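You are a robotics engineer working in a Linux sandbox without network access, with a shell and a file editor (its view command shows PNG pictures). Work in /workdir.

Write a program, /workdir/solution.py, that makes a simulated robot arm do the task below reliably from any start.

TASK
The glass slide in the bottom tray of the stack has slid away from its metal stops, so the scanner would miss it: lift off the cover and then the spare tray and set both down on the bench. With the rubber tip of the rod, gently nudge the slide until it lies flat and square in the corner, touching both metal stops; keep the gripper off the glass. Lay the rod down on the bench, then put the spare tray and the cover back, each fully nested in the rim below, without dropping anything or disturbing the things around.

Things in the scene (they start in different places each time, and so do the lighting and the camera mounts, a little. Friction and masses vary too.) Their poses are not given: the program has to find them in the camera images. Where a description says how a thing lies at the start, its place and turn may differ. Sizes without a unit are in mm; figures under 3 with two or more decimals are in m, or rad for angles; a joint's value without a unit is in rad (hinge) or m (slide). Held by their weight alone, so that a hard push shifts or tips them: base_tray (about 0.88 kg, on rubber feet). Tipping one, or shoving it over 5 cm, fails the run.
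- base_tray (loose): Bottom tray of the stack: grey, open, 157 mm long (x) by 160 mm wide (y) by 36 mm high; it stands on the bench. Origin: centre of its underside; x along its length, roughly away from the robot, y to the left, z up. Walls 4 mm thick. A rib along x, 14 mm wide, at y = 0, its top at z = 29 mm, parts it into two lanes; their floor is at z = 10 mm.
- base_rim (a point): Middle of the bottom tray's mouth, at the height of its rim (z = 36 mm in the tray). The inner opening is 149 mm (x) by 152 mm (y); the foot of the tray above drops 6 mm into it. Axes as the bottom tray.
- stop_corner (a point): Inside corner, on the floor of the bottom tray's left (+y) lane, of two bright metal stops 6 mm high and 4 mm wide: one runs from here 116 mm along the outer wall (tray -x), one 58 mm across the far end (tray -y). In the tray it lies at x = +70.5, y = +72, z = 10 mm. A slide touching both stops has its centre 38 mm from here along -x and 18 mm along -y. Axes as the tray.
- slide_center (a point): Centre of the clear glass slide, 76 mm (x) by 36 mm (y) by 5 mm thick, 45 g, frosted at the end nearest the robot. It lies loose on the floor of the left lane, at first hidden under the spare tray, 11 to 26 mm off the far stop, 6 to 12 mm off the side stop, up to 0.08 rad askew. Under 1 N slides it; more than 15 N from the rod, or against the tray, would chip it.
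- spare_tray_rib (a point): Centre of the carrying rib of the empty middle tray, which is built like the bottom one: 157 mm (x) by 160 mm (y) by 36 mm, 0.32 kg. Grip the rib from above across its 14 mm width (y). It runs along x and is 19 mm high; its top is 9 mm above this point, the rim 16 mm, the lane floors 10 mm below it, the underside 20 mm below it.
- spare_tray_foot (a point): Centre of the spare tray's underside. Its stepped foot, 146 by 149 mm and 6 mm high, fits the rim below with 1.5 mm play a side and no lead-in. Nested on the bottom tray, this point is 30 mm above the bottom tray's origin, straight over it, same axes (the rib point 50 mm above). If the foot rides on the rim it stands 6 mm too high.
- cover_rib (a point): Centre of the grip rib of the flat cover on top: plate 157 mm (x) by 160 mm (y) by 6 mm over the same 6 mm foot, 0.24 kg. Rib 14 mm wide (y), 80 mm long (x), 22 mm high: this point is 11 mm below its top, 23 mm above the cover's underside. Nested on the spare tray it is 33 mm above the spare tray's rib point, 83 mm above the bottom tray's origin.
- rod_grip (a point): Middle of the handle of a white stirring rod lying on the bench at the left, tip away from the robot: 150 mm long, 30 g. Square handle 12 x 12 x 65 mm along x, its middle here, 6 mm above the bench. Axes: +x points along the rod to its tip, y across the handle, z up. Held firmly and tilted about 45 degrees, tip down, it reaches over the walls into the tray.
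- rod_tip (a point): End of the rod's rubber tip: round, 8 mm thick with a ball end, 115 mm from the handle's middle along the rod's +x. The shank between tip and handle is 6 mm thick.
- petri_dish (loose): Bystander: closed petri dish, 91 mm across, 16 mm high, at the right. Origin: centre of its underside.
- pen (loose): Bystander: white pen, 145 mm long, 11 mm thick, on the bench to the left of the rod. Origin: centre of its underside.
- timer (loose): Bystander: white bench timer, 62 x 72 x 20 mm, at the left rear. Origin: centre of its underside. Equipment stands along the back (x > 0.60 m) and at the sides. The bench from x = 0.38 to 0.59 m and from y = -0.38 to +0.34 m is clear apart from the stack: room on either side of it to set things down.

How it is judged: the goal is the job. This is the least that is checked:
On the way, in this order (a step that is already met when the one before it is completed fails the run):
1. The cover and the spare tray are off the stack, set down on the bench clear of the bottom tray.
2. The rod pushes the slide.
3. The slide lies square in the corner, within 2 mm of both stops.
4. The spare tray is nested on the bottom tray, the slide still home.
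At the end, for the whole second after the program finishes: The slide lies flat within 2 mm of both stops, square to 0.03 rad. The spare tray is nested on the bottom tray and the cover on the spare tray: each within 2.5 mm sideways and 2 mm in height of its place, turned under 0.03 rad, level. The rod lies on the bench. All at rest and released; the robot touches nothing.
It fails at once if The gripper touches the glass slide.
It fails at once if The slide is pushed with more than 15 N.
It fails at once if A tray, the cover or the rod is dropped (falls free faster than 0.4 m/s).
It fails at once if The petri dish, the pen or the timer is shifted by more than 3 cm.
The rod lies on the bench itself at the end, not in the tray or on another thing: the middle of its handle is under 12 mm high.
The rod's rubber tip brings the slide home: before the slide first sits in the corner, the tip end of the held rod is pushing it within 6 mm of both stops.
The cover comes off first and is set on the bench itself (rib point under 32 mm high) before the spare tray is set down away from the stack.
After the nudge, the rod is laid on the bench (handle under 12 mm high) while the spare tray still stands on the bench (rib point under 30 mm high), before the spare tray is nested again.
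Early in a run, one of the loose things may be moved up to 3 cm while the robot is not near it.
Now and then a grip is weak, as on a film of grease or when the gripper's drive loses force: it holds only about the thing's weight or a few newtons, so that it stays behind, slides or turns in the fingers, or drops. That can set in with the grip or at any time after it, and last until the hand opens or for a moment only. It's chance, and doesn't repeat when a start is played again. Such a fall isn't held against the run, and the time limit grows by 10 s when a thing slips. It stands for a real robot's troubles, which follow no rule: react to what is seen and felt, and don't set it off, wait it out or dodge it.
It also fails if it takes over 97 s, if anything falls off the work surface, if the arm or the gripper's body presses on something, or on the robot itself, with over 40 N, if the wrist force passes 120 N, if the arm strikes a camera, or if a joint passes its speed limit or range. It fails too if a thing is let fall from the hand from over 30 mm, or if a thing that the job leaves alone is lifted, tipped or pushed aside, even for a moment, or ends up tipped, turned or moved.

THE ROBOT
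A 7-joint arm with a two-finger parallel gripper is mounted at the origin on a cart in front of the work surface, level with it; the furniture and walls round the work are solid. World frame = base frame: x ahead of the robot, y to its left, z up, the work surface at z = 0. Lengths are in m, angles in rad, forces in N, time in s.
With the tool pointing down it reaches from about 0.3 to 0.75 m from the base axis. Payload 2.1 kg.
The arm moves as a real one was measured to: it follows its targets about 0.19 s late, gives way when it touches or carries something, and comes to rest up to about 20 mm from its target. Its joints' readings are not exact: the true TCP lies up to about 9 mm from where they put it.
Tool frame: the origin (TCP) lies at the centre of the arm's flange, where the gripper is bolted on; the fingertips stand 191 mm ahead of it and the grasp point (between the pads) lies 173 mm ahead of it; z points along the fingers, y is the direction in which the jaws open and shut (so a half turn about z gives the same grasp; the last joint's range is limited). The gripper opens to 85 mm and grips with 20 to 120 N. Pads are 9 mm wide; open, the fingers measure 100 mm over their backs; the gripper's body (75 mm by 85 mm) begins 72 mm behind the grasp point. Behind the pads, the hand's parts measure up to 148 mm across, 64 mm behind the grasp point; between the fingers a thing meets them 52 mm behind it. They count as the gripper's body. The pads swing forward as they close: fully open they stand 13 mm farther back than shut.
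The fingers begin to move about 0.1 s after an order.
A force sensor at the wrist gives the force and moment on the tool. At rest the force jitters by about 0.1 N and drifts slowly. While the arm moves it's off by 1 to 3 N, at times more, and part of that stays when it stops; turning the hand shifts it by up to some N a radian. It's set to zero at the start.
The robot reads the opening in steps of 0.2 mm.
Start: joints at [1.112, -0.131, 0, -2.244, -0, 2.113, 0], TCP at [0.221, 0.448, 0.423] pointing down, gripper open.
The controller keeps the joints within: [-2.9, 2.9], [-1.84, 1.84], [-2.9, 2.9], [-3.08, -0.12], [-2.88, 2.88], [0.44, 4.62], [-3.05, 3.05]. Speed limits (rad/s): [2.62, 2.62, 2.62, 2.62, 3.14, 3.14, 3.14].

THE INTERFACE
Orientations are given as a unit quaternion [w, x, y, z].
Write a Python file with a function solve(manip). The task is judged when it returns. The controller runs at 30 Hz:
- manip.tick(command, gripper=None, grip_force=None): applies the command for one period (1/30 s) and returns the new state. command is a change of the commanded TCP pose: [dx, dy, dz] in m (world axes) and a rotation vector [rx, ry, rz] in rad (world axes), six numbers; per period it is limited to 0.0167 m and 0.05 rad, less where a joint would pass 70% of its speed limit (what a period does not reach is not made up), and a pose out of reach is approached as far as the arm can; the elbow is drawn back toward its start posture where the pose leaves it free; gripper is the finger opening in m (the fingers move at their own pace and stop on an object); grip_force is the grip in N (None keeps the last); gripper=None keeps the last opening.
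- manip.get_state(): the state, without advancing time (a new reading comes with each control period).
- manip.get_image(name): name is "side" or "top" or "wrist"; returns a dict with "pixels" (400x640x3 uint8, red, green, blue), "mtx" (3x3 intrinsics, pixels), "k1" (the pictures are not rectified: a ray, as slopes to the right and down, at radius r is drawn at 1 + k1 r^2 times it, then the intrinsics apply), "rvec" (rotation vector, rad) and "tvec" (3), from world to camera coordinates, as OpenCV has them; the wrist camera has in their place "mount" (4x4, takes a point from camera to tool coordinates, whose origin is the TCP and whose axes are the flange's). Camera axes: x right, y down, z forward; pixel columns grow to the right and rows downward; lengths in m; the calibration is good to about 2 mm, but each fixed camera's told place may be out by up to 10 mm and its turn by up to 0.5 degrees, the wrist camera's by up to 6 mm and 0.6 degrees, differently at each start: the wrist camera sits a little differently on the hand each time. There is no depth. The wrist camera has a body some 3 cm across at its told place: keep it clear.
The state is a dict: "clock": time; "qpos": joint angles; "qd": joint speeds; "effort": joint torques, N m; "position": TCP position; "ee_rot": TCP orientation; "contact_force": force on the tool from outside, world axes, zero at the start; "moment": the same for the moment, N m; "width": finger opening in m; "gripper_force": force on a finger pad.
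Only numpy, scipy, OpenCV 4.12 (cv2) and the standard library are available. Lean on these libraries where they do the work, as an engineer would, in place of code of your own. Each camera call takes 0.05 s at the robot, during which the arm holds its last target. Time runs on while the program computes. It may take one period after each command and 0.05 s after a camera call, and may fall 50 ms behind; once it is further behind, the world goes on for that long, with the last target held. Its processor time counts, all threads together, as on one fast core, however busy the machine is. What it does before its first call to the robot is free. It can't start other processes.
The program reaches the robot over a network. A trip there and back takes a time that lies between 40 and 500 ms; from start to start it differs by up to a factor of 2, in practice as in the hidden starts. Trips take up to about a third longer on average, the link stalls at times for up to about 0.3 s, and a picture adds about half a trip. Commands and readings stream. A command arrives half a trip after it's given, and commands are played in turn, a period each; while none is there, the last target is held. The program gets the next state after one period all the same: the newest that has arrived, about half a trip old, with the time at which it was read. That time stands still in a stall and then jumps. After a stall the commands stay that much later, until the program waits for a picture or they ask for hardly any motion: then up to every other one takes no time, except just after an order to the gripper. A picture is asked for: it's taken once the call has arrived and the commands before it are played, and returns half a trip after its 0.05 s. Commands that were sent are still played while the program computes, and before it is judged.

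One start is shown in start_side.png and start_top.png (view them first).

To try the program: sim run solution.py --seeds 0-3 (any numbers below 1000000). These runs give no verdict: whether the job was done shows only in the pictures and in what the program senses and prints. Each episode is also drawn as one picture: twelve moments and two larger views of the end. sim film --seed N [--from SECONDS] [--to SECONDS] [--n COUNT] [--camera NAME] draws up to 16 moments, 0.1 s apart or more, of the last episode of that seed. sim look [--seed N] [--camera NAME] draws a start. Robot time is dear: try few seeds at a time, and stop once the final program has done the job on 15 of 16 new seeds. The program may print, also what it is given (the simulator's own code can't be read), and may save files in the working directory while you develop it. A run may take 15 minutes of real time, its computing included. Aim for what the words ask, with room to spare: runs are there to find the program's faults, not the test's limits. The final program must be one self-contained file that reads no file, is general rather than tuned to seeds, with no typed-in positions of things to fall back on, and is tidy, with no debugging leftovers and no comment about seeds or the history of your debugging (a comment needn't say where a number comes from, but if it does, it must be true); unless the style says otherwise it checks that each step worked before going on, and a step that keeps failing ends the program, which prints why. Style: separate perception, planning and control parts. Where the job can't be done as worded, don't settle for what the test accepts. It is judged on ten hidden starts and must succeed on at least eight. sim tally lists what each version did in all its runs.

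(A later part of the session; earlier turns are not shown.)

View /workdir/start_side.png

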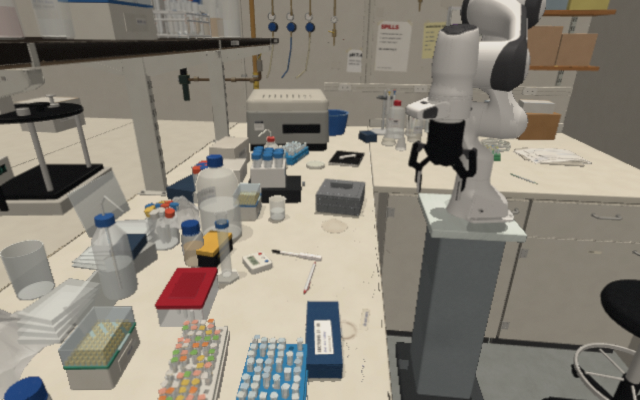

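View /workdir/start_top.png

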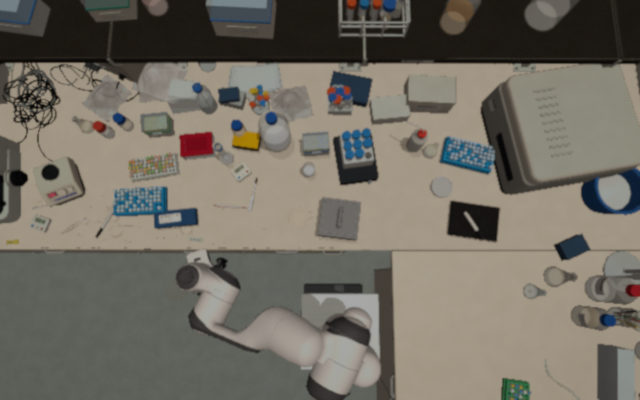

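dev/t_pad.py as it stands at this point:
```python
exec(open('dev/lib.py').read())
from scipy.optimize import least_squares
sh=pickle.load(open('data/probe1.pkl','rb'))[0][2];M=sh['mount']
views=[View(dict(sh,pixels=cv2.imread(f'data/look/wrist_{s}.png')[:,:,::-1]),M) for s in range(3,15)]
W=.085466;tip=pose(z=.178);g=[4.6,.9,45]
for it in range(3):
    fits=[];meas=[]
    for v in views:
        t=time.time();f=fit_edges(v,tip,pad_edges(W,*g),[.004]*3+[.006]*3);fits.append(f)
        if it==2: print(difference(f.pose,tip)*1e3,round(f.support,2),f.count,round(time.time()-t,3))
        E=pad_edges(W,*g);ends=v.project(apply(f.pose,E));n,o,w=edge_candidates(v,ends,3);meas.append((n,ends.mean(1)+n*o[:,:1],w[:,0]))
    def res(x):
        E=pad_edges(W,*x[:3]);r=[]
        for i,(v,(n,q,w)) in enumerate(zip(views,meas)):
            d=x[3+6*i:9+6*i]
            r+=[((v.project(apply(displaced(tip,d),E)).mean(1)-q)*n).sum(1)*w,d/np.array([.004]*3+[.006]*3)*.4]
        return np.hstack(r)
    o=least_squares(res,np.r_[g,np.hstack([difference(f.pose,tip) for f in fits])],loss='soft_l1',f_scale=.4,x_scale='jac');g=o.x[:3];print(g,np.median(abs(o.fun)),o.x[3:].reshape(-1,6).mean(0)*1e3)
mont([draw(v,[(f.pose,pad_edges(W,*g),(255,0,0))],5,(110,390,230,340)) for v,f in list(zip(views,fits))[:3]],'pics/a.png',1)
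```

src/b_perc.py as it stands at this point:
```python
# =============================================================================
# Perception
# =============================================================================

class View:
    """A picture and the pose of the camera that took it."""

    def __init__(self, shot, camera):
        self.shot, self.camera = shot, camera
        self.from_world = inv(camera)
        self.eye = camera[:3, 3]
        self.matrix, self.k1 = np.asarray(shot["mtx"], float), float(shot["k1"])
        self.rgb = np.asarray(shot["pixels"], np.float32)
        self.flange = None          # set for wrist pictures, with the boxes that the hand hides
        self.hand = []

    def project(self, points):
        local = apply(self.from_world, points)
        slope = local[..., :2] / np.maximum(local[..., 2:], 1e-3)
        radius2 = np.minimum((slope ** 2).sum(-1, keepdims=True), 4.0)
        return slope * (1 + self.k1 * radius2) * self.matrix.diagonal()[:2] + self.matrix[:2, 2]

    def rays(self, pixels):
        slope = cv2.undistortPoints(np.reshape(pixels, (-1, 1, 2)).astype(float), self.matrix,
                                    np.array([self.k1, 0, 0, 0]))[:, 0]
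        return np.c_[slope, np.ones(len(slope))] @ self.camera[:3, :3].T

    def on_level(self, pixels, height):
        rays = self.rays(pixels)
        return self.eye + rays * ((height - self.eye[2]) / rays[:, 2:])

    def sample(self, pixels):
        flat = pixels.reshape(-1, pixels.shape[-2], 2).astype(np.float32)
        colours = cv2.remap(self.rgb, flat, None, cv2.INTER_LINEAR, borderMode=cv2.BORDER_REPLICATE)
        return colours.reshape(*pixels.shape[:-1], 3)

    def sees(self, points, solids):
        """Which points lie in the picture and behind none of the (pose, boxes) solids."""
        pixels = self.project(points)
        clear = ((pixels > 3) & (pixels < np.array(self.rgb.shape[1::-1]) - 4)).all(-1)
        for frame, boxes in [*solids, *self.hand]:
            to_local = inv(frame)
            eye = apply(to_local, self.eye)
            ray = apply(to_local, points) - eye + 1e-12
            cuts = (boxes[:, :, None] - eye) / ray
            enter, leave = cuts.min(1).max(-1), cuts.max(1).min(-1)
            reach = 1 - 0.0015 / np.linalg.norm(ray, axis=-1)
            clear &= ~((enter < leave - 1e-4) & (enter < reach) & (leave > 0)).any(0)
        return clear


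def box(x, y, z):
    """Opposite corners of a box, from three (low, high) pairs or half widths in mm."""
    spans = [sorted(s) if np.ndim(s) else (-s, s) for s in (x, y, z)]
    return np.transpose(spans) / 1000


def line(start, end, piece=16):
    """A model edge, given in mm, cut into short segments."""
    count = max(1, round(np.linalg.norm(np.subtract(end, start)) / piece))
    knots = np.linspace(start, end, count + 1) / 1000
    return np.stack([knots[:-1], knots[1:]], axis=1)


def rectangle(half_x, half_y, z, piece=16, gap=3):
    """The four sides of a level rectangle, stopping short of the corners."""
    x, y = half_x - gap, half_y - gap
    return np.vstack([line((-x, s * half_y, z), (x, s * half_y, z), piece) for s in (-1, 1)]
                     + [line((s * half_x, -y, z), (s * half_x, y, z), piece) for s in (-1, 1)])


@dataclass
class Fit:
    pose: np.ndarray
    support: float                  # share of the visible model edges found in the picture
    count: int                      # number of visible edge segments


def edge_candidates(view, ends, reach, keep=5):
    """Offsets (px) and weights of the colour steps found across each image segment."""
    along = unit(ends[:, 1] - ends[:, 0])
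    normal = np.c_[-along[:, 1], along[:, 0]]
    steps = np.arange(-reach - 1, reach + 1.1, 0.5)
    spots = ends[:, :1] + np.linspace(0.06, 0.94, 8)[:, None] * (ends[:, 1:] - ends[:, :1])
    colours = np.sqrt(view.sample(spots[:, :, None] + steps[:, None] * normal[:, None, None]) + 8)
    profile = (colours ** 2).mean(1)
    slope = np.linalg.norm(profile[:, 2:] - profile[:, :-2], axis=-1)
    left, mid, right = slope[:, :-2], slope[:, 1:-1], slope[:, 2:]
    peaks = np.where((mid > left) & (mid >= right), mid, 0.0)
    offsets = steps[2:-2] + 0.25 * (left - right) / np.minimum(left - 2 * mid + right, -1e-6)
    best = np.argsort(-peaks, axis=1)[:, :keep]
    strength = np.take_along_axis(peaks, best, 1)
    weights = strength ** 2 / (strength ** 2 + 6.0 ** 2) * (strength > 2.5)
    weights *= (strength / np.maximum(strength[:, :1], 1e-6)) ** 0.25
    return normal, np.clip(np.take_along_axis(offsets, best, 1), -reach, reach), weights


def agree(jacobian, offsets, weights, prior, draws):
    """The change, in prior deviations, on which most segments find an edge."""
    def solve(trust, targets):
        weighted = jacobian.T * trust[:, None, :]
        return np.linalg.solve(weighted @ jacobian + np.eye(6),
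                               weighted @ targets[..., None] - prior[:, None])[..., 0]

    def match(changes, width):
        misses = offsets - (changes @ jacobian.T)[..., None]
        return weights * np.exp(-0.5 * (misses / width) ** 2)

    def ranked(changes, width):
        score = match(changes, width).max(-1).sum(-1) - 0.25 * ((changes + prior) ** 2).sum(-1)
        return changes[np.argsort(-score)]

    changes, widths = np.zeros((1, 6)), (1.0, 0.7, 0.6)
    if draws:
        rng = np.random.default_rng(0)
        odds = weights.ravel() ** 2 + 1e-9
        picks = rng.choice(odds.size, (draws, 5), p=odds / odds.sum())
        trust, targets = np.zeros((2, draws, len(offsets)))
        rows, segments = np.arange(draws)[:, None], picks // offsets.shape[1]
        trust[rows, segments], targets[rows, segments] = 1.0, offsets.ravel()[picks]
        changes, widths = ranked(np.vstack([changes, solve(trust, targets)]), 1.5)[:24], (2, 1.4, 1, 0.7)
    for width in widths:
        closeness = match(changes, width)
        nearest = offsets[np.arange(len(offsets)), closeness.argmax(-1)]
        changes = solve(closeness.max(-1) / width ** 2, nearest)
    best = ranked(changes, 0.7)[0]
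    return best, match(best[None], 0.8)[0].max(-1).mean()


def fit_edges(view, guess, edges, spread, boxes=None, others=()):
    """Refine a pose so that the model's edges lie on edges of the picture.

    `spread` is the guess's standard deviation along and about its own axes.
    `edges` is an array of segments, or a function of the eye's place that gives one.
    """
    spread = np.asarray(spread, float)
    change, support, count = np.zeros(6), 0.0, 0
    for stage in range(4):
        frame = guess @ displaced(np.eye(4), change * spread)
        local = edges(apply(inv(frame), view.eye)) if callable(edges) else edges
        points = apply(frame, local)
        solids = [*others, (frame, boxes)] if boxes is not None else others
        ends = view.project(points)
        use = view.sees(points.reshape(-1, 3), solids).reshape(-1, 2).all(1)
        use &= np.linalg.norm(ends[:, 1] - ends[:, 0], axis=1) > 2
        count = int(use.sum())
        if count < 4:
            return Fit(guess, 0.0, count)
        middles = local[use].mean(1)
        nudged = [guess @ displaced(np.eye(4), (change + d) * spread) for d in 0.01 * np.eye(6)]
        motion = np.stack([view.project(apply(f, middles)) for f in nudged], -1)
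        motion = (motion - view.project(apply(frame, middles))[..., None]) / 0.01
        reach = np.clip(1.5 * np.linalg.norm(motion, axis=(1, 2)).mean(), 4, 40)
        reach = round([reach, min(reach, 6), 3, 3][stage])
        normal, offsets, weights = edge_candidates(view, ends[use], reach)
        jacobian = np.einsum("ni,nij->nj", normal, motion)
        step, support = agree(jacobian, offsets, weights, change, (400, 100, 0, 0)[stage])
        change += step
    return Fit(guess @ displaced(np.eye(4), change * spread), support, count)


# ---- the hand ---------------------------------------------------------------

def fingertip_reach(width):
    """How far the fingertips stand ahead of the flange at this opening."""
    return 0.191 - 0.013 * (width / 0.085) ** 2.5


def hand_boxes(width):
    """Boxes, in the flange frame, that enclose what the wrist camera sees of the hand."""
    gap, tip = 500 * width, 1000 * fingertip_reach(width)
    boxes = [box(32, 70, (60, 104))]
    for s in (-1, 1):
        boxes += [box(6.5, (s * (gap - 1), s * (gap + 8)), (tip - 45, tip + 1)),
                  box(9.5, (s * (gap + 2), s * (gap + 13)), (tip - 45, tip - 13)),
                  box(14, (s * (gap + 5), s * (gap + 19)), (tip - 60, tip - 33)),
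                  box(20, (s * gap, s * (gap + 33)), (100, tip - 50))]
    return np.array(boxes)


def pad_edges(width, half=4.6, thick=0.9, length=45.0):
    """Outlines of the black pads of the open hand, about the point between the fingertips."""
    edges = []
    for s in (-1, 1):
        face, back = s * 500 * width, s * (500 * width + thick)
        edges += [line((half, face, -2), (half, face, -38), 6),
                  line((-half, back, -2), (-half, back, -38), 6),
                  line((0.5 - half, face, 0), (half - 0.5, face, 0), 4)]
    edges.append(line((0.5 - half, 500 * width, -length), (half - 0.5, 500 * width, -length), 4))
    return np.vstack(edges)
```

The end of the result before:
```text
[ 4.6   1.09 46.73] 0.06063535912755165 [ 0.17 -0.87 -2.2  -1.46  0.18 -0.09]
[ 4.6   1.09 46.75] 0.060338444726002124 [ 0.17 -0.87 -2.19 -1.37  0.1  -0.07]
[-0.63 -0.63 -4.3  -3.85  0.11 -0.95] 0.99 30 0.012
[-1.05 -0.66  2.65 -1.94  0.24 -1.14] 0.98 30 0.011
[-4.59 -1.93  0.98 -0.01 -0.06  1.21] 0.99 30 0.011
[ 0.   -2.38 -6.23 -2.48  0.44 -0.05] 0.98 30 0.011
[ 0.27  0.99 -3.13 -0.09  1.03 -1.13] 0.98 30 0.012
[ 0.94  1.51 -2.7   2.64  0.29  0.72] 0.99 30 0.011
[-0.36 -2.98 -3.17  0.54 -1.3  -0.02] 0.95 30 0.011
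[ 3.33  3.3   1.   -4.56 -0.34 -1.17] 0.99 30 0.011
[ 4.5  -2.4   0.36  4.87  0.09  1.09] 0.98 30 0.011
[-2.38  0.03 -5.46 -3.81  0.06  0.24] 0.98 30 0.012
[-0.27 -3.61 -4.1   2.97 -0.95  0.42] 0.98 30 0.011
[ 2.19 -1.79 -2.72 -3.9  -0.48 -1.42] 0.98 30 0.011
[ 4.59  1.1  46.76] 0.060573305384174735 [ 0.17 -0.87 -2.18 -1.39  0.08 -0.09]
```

```bash
cd /workdir; sed -i 's/half=4.6, thick=0.9, length=45.0/half=4.6, thick=1.1, length=46.75/' src/b_perc.py; cat > src/b_perc2.py <<'E'
def calibrate_mount(shot, width):
    """The wrist camera's true pose on the flange, from where it sees the open pads."""
    told = np.asarray(shot["mount"], float)
    tips = pose(z=0.1762)
    fit = fit_edges(View(shot, told), tips, pad_edges(width), [0.004] * 3 + [0.004, 0.002, 0.004])
    if fit.support < 0.7:
        raise StepFailed("the finger pads are not where the wrist camera should see them")
    return tips @ inv(fit.pose) @ told


# ---- trays and cover (origins at the centre of the underside) ----------------

HALF_X, HALF_Y = 78.5, 80.0
BEVEL = 0.35                        # rounded edges show this far inside the sharp ones
NEST_STEP = 0.030                   # from a tray's origin to that of the thing nested in it


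@dataclass
class Thing:
    name: str
    edges: np.ndarray
    boxes: np.ndarray
    height: float                   # of its outline, above its underside
    pinch: float                    # height of the fingertips on its rib
    weight: float
    pose: np.ndarray = None

    def solid(self):
        return self.pose, self.boxes


def make_tray(name):
    x, y = HALF_X - BEVEL, HALF_Y - BEVEL
    edges = [rectangle(x, y, 36 - BEVEL), rectangle(x, y, 6 + BEVEL),
             rectangle(74.5 + BEVEL, 76 + BEVEL, 36 - BEVEL)]
    edges += [line((-70, s * (7 - BEVEL), 29 - BEVEL), (70, s * (7 - BEVEL), 29 - BEVEL)) for s in (-1, 1)]
    boxes = [box(73, 74.5, (0, 6)), box(HALF_X, HALF_Y, (6, 10)), box(74.5, 7, (10, 29))]
    for s in (-1, 1):
        boxes += [box((s * 74.5, s * HALF_X), HALF_Y, (6, 36)), box(HALF_X, (s * 76, s * HALF_Y), (6, 36))]
    return Thing(name, np.vstack(edges), np.array(boxes), 0.036, 0.014, 3.1)


def make_cover():
    x, y = HALF_X - BEVEL, HALF_Y - BEVEL
    edges = [rectangle(x, y, 12 - BEVEL), rectangle(x, y, 6 + BEVEL)]
    boxes = [box(73, 74.5, (0, 6)), box(HALF_X, HALF_Y, (6, 12)), box(40, 7, (12, 34))]
    return Thing("cover", np.vstack(edges), np.array(boxes), 0.012, 0.017, 2.35)


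def find_outline(view, centre, reach, height, yaws, cell=0.003):
    """Best (score, pose) of a level, tray-sized rectangle within reach (x, y) of the centre."""
    half = np.array([HALF_X, HALF_Y]) / 1000
    size = int((np.hypot(*reach) + 0.1) / cell)
    ticks = np.arange(-size, size + 1) * cell
    grid = np.stack([*np.meshgrid(ticks, ticks, indexing="ij"), np.zeros((len(ticks),) * 2)], -1)
    sides = np.round(half / cell).astype(int)
    best = (-1.0, None)
    for yaw in yaws:
        points = apply(pose(centre[0], centre[1], height, yaw), grid)
        plan = cv2.GaussianBlur(view.sample(view.project(points)), (0, 0), 0.7)
        found = []
        for axis in (0, 1):
            slope = np.linalg.norm(np.gradient(plan, axis=axis), axis=-1)
            run = 2 * sides[1 - axis] - 3
            lines = cv2.blur(slope / (slope + 4.0), (run, 1) if axis == 0 else (1, run))
            found += [np.roll(lines, s * sides[axis], axis) for s in (-1, 1)]
        score = (np.mean(found, axis=0) + np.min(found, axis=0)) / 2
        score *= (np.abs(points[..., :2] - centre[:2]) <= reach).all(-1)
        spot = np.unravel_index(score.argmax(), score.shape)
        if score[spot] > best[0]:
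            best = (score[spot], pose(*points[spot], yaw))
    return best


E
cat > dev/t_top.py <<'E'
exec(open('dev/lib.py').read())
ims=pickle.load(open('data/probe1.pkl','rb'))[0];sh=ims[0]
cam=np.eye(4);cam[:3,:3]=Rotation.from_rotvec(sh['rvec']).as_matrix();cam[:3,3]=sh['tvec']
out=[]
for s in range(3,15):
    v=View(dict(sh,pixels=cv2.imread(f'data/look/top_{s}.png')[:,:,::-1]),inv(cam));t=time.time()
    sc,p=find_outline(v,np.array([.485,-.02]),(.09,.26),.072,np.arange(-.48,.5,.06),.004);print(round(sc,2),coords(p)[:4]*1e3,time.time()-t)
    out.append(draw(v,[(p,rectangle(78.5,80,0),(255,0,0))],3,(280,400,160,260)))
mont(out,'pics/a.png',4)
M=calibrate_mount(ims[2],.085466);c=make_cover();out=[]
for im in ims[5:11]:
    v=View(im,kinematics(im['state']['qpos'])[0]@M);v.hand=[(kinematics(im['state']['qpos'])[0],hand_boxes(im['state']['width']))];t=time.time()
    sc,p=find_outline(v,np.array([.49,0]),(.05,.05),.072,np.arange(-.48,.5,.06));t1=time.time()
    f=fit_edges(v,raised(p,-.012),c.edges,[.004,.004,.005,.006,.006,.04],c.boxes);print(round(sc,2),coords(p)[:4]*1e3,coords(f.pose)*1e3,round(f.support,2),f.count,t1-t,time.time()-t1)
    o=draw(v,[(f.pose,c.edges,(255,0,0),[(f.pose,c.boxes)])],2)
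    g=np.stack(np.meshgrid(np.arange(5,640,5),np.arange(200,395,5)),-1).reshape(-1,2)
    for q in g[~v.sees(v.on_level(g,0),[])]: cv2.circle(o,tuple(q*2),1,(0,255,0),-1)
    out.append(o)
mont([out[1],out[-1]],'pics/b.png',1)
E
python3 dev/t_top.py
```

```text
0.77 [409. -16.  72.   0.] 0.1647963523864746
0.84 [ 419.18   20.44   72.   -180.  ] 0.15903162956237793
0.79 [462.64  18.73  72.    60.  ] 0.17072701454162598
0.78 [443.39 -45.55  72.   -60.  ] 0.14781713485717773
0.84 [ 474.72   61.82   72.   -120.  ] 0.14789128303527832
0.63 [396.76 110.37  72.   120.  ] 0.17906665802001953
0.76 [ 456.44   43.88   72.   -120.  ] 0.14746427536010742
0.77 [ 459.95  -68.3    72.   -180.  ] 0.15384793281555176
0.5 [540.74 -80.77  72.    60.  ] 0.14657807350158691
0.84 [397.  28.  72.   0.] 0.139068603515625
0.77 [427.05 -59.01  72.   180.  ] 0.13565778732299805
0.79 [423.24 -75.8   72.   120.  ] 0.15839147567749023
0.68 [484.95   8.03  72.   240.  ] [479.64  10.95  76.91 182.82  -6.01  -1.87] 0.83 36 0.07149052619934082 0.022783756256103516
0.67 [484.23  10.94  72.   240.  ] [478.54  11.32  66.14 187.92  -1.55  -0.34] 0.81 22 0.09068512916564941 0.019225358963012695
0.57 [467.71   9.4   72.   120.  ] [468.24  12.46  70.83 173.73  -0.47  -1.01] 0.69 24 0.062352657318115234 0.016759395599365234
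0.59 [467.71   9.4   72.   120.  ] [469.75  10.66  66.53 178.58  -0.95  -0.43] 0.71 23 0.0648963451385498 0.013016462326049805
0.59 [467.71   9.4   72.   120.  ] [470.8   11.58  62.39 179.75  -0.76  -0.16] 0.72 20 0.05871772766113281 0.011625289916992188
0.44 [471.15  13.92  72.   240.  ] [471.16  17.58  56.37 186.1   -0.87   0.21] 0.74 22 0.06686520576477051 0.011244535446166992
```

View /workdir/pics/b.png

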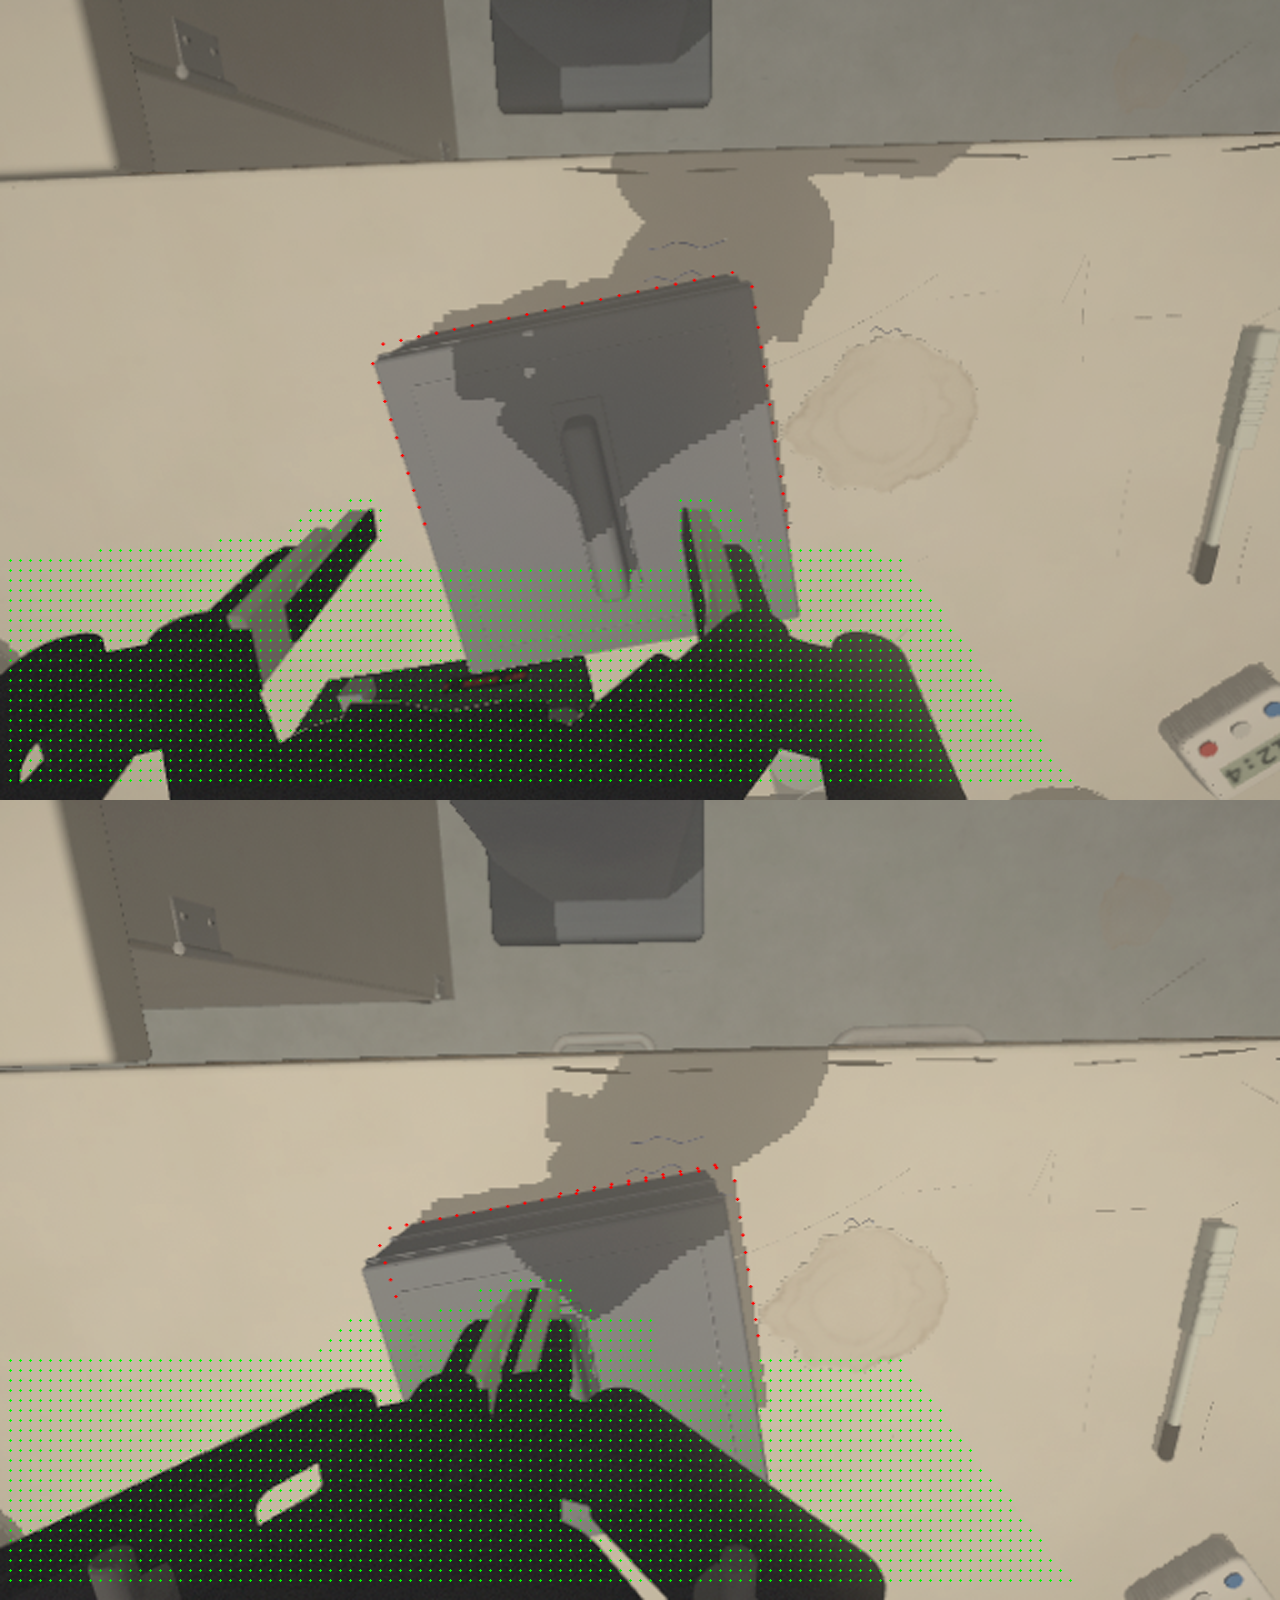

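```bash
cd /workdir; python3 - <<'E'
s=open('src/b_perc.py').read()
s=s.replace("""        self.flange = None          # set for wrist pictures, with the boxes that the hand hides
        self.hand = []
""","""        self.flange = None
        self.open = np.zeros(self.rgb.shape[:2], np.uint8)      # pixels that show the scene
        self.open[4:-4, 4:-4] = 1

    def hide(self, points):
        \"\"\"Ignore the part of the picture that the hull of these points covers.\"\"\"
        hull = cv2.convexHull(np.round(self.project(points)).astype(np.int32))
        cv2.fillConvexPoly(self.open, hull, 0)
        cv2.polylines(self.open, [hull], True, 0, 5)
""")
s=s.replace("""        pixels = self.project(points)
        clear = ((pixels > 3) & (pixels < np.array(self.rgb.shape[1::-1]) - 4)).all(-1)
        for frame, boxes in [*solids, *self.hand]:""","""        pixels = np.clip(self.project(points), 0, np.array(self.open.shape[::-1]) - 1).astype(int)
        clear = self.open[pixels[:, 1], pixels[:, 0]] > 0
        for frame, boxes in solids:""")
a=s.index("def hand_boxes");b=s.index("def pad_edges")
s=s[:a]+'''def hand_parts(width):
    """Corner points, in the flange frame, of the parts of the hand that the wrist camera sees."""
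    gap, tip = 500 * width, 1000 * fingertip_reach(width)
    parts = [[(x, y, z) for x in (-38, 38) for y in (-45, 45) for z in (50, 70)]]
    outlines = [(5.0, [(gap, tip), (gap + 7, tip), (gap, tip - 60), (gap + 7, tip - 60)]),
                (8.0, [(gap + 3, tip - 12), (gap + 13, tip - 20), (gap, tip - 80), (gap + 14, tip - 80)]),
                (20.0, [(gap - 4, tip - 78), (gap + 26, tip - 78), (70, 70), (5, 65)])]
    for s in (-1, 1):
        parts += [[(x, s * y, z) for x in (-half, half) for y, z in outline] for half, outline in outlines]
    return np.array(parts) / 1000


def wrist_view(shot, flange, mount, width):
    view = View(shot, flange @ mount)
    view.flange = flange
    for part in hand_parts(width):
        view.hide(apply(flange, part))
    return view


'''+s[b:]
open('src/b_perc.py','w').write(s)
E
cat > dev/logger.py <<'E'

# ---- development logging ----
import pickle, time, os, traceback
_solve = solve
class _Log:
    def __init__(s, m): s.m=m; s.ticks=[]; s.shots=[]; s.notes=[]; s.arm=None
    def get_state(s): return s.m.get_state()
    def tick(s, c, **k):
        st=s.m.tick(c, **k); a=s.arm
        s.ticks.append(dict(c=np.array(c),k=k,s=st,ref=a.reference,cmd=a.command,trim=a.trim.copy(),sign=a.slide_sign.copy(),load=a.load)); return st
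    def get_image(s, n):
        im=s.m.get_image(n); s.shots.append(dict(im,name=n,state=s.m.get_state(),k=len(s.ticks))); return im
_init=Arm.__init__
def _i(self,m): m.arm=self; _init(self,m)
Arm.__init__=_i
_L=None
def note(*a):
    t=_L.arm.clock;_L.notes.append((t,len(_L.shots)-1,a))
    print('%.1f #%d'%(t,len(_L.shots)-1),*[np.round(coords(x)*1e3,1) if np.shape(x)==(4,4) else np.round(x,3) if isinstance(x,(float,np.ndarray)) else x for x in a])
def solve(m):
    global _L
    np.set_printoptions(precision=2,suppress=True,linewidth=200)
    _L=L=_Log(m)
    try: _solve(L)
    except Exception: print(traceback.format_exc())
    finally:
        fn='/workdir/data/run_%d_%d.pkl'%(time.time()%1e6,int(L.shots[0]['pixels'].sum())%10000);print('LOG',fn)
        pickle.dump(dict(ticks=L.ticks,shots=L.shots,notes=L.notes),open(fn,'wb'))
E
cat > dev/probe3_body.py <<'E'
def hand(frame,*c,reach=.19): return frame@pose(*c)@DOWN@pose(z=-reach)
def solve(m):
    a=Arm(m);M=calibrate_mount(a.picture('wrist'),a.width);note('mount',M)
    sh=a.picture('top');cam=np.eye(4);cam[:3,:3]=Rotation.from_rotvec(sh['rvec']).as_matrix();cam[:3,3]=sh['tvec']
    sc,p=find_outline(View(sh,inv(cam)),np.array([.485,-.02]),(.07,.2),.072,np.arange(-.42,.43,.06),.004);note('top',sc,p)
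    def look():
        a.rest();return wrist_view(a.picture('wrist'),a.flange,M,a.width)
    def mv(*l,tol=None):
        a.move(*l)
        if tol: a.rest();m0=a.miss()*1e3;t=a.clock;ok=a.settle(tol);note('settle',m0,ok,a.clock-t,a.trim*1e3)
    def fit(th,g,sp):
        v=look();f=fit_edges(v,g,th.edges,sp,th.boxes);note(th.name,f.pose,f.support,f.count,a.width,a.force);return f.pose
    cover=make_cover();tray=make_tray('tray')
    mv((hand(p,.04,0,.11),.35),tol=.001)
    v=look();sc,p=find_outline(v,p[:3,3],(.04,.04),.072,coords(p)[3]+np.arange(-.15,.16,.05));note('scan',sc,p)
    P=fit(cover,raised(p,-.012),[.004,.004,.004,.006,.006,.03])
    S=[.002,.002,.002,.005,.005,.01]
    for th,dy in ((cover,-.2),(tray,.2)):
        if th is tray:
            P=raised(P0,-.03);mv((raised(a.reference,.1),.2),(hand(P,.04,0,.14),.3));P=fit(th,P,S)
        a.fingers(.04);mv((hand(P,0,0,.06),.2),(hand(P,0,0,th.pinch),.1),tol=.0005)
        P0=fit(th,P,S);a.fingers(0,80);a.wait(.7);fit(th,P0,S);H=inv(a.flange)@P0;a.load=th.weight
        mv((raised(a.reference,.025),.08),tol=.0005);note('inhand',inv(a.flange)@fit(th,a.flange@H,S),H)
        mv((pose(x=.02)@a.reference,.08),tol=.0005);note('inhand',inv(a.flange)@fit(th,a.flange@H,S))
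        G=pose(.485,P0[1,3]+dy,P0[2,3]-(.06 if th is cover else .03),coords(P0)[3])@inv(H)
        mv((raised(G,a.reference[2,3]-G[2,3]),.3),(raised(G,.012),.15));a.trimming[:]=0
        mv((raised(G,-.006),.04));a.rest();note('down',a.miss()*1e3,a.force);fit(th,a.flange@H,S)
        a.load=0;mv((a.flange,.05));a.fingers(.05);a.wait(.5);a.trimming[:]=1
    B=raised(P0,-.03)
    mv((raised(a.reference,.08),.2),(hand(B,.04,0,.12),.3));B=fit(tray,B,S)
    a.fingers(0,40);mv((hand(B,0,-.04,.05),.2));B=fit(tray,B,S)
    mv((hand(B,0,-.04,.018),.1),tol=.0005);B=fit(tray,B,S);a.trimming[2:5]=0
    mv((hand(B,0,-.04,.003),.01));a.rest();note('touch',inv(B)@a.flange@pose(z=.191),a.force);fit(tray,B,S);a.trimming[:]=1
    a.fingers(.0);mv((hand(B,0,-.04,.1),.2),(hand(B,0,.11,.11,np.pi/2,.4),.3),tol=.001);fit(tray,B,S)
    a.fingers(.085);mv((pose(.40,.38,.14,np.pi)@DOWN@pose(z=-.19),.35),tol=.001);look()
    mv((pose(.45,.38,.08,np.pi,.785)@DOWN@pose(z=-.19),.35),tol=.001);look();note(a.state['qpos'])
E
cat src/*.py dev/probe3_body.py dev/logger.py > dev/probe3.py; time sim run dev/probe3.py --seeds 1
```

```text
seed 1: ran (51.7 s, 0.1 s of it while the program computed)
  peaks (forces smoothed over 0.04 s; joint_speed as a share of its limit): {'wrist_N': 9.43, 'joint_speed': 0.7}
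  printed:
    0.1 #0 mount [  -83.4   -28.2    19.6 -1570.8     0.8  -289. ]
    0.3 #1 top 0.76395553 [462.5  36.9  72.  180.    0.    0. ]
    2.8 #1 settle [ 2.3  -1.56  0.39  0.06  0.26  2.2 ] True 0.375 [ 1.31 -0.32  0.09  0.52  0.69  1.94]
    3.2 #2 scan 0.7887779 [485.5  10.6  72.  180.    0.    0. ]
    3.7 #3 cover [487.2  11.8  66.1 181.2   3.8  -6.3] 0.849 36 0.085 [-4.02 -0.61 -0.33]
    5.8 #3 settle [-0.62  0.01  0.25 -0.15 -1.35 -1.78] True 0.658 [ 0.01 -0.18  0.25 -0.54  0.97 -0.02]
    6.2 #4 cover [483.6  13.   65.1 185.2  -0.6  -5.9] 0.937 23 0.04 [-4.02 -0.53  0.33]
    7.4 #5 cover [484.   11.2  65.6 184.8  -3.9  -6.2] 0.942 24 0.01 [-5.47 -0.54  5.76]
    9.6 #5 settle [ 0.22 -0.37  0.69 -2.49 -1.3  -0.56] True 1.208 [-0.47 -0.03  0.92 -1.66 -0.31 -2.25]
    10.0 #6 cover [484.2  10.8  89.5 185.8  -2.7  -6.9] 0.911 24 0.01 [-4.02 -0.52 -2.8 ]
    10.0 #6 inhand [  -3.1    0.3  208.2   -4.3    7.  3141.4] [   -3.7    -1.7   208.5    -3.9     3.2 -3141.5]
    11.6 #6 settle [1.45 0.37 0.09 2.05 0.18 1.6 ] True 0.7 [ 0.84 -0.15  0.38  1.21  2.77  0.48]
    12.1 #7 cover [505.3  11.2  89.6 184.1  -4.2  -6.6] 0.924 24 0.01 [-3.85 -1.01 -2.81]
    12.1 #7 inhand [  -1.6    0.4  208.6   -4.1    6.9 3141.5]
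    14.8 #7 down [-0.82 -0.3  -5.96 -1.43  1.14 -0.65] [-4.21  0.07  0.32]
    15.2 #8 cover [ 487.3 -188.9    5.2  181.2   -3.5    0.9] 0.969 24 0.01 [-5.53  0.34  3.2 ]
    18.5 #9 tray [485.8   9.6  36.8 183.4  -3.6  -3.8] 0.805 88 0.05 [-4.17 -1.05  0.46]
    20.9 #9 settle [-1.99  0.81  0.83  0.63 -1.23  0.55] True 0.933 [-0.39 -0.23  0.28 -0.5   0.75 -0.33]
    21.4 #10 tray [485.2  13.4  35.6 188.8  -7.5  -6.7] 0.732 54 0.04 [-3.79 -0.9   0.02]
    22.5 #11 tray [486.   12.9  35.6 189.6 -10.5  -5.8] 0.775 49 0.009 [-4.16  1.5   3.46]
    24.8 #11 settle [-0.51  3.96  0.78  1.74  0.01  3.38] True 1.308 [-0.51  0.13  1.16  0.3   0.54 -1.59]
    25.3 #12 tray [486.2   9.5  59.9 188.5  -8.8  -9.1] 0.718 49 0.009 [-3.74 -0.73 -3.36]
    25.3 #12 inhand [   0.1   -0.3  205.8   -3.     4.3 3137.5] [  -0.5   -0.6  205.9   -4.     3.2 3137.2]
    27.0 #12 settle [ 1.5  -0.14 -0.43 -0.34 -0.18  0.69] True 0.833 [ 0.9  -0.01  0.01  0.04  2.38 -1.11]
    27.5 #13 tray [506.1   9.5  60.1 187.   -7.7  -8.2] 0.711 49 0.009 [-4.02 -0.86 -3.45]
    27.5 #13 inhand [   0.7    0.2  205.7   -4.6    4.2 3137.2]
    30.1 #13 down [-1.2  -0.05 -5.87  0.15  3.26 -0.01] [-6.58 -1.9   5.45]
    30.5 #14 tray [487.2 212.8   5.4 187.   -7.3  -1.9] 0.703 49 0.009 [-6.38 -1.94  5.76]
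    33.5 #15 tray [486.2  10.5   6.8 185.   -9.   -4.4] 0.8 83 0.05 [-4.48 -0.32  0.1 ]
    34.9 #16 tray [484.8  11.9   5.  188.6  -6.5  -5.4] 0.764 69 0.0 [-3.76 -0.73  0.04]
    36.1 #16 settle [ 0.41  0.21  0.62  2.45 -0.84 -2.14] True 0.167 [ 0.65 -0.05 -0.1   0.96  1.94 -0.56]
    36.5 #17 tray [488.5  13.5   4.8 187.3  -7.7  -6.3] 0.776 59 0.0 [-4.02 -0.64  0.28]
    38.8 #17 touch [   -2.1   -40.3     9.4    -0.3     1.1 -3140.1] [-7.06 -0.76  7.74]
    39.4 #18 tray [488.6  13.8   4.7 186.7  -9.4  -6.4] 0.776 57 -0.0 [-7.17 -0.99  8.3 ]
    43.1 #18 settle [-1.23 -0.32  3.17 -1.63 -3.63 -0.57] True 1.025 [-0.8  -0.34  1.67 -1.86 -3.86  0.41]
    43.6 #19 tray [489.2  16.6   7.3 183.9  -9.9  -7.8] 0.814 92 0.0 [1.67 3.73 0.61]
    46.3 #19 settle [ 2.29  4.43 -0.15 11.47 -4.18 -2.04] True 0.833 [ 1.33  1.23  0.29  7.42 -8.61  0.78]
    49.7 #20 settle [  10.67    1.97   -1.82   -5.01 -104.     -9.77] False 1.5 [ -5.3    3.16  -8.    16.32 -30.     7.08]
    50.3 #21 [ 0.89  0.24 -0.06 -2.36 -1.56  2.63 -0.89]
    LOG /workdir/data/run_219639_498.pkl
seed 1 drawn, picture: /workdir/pics/film_3_1.png
1 run

real	1m41.404s
user	0m0.049s
sys	0m0.016s
```

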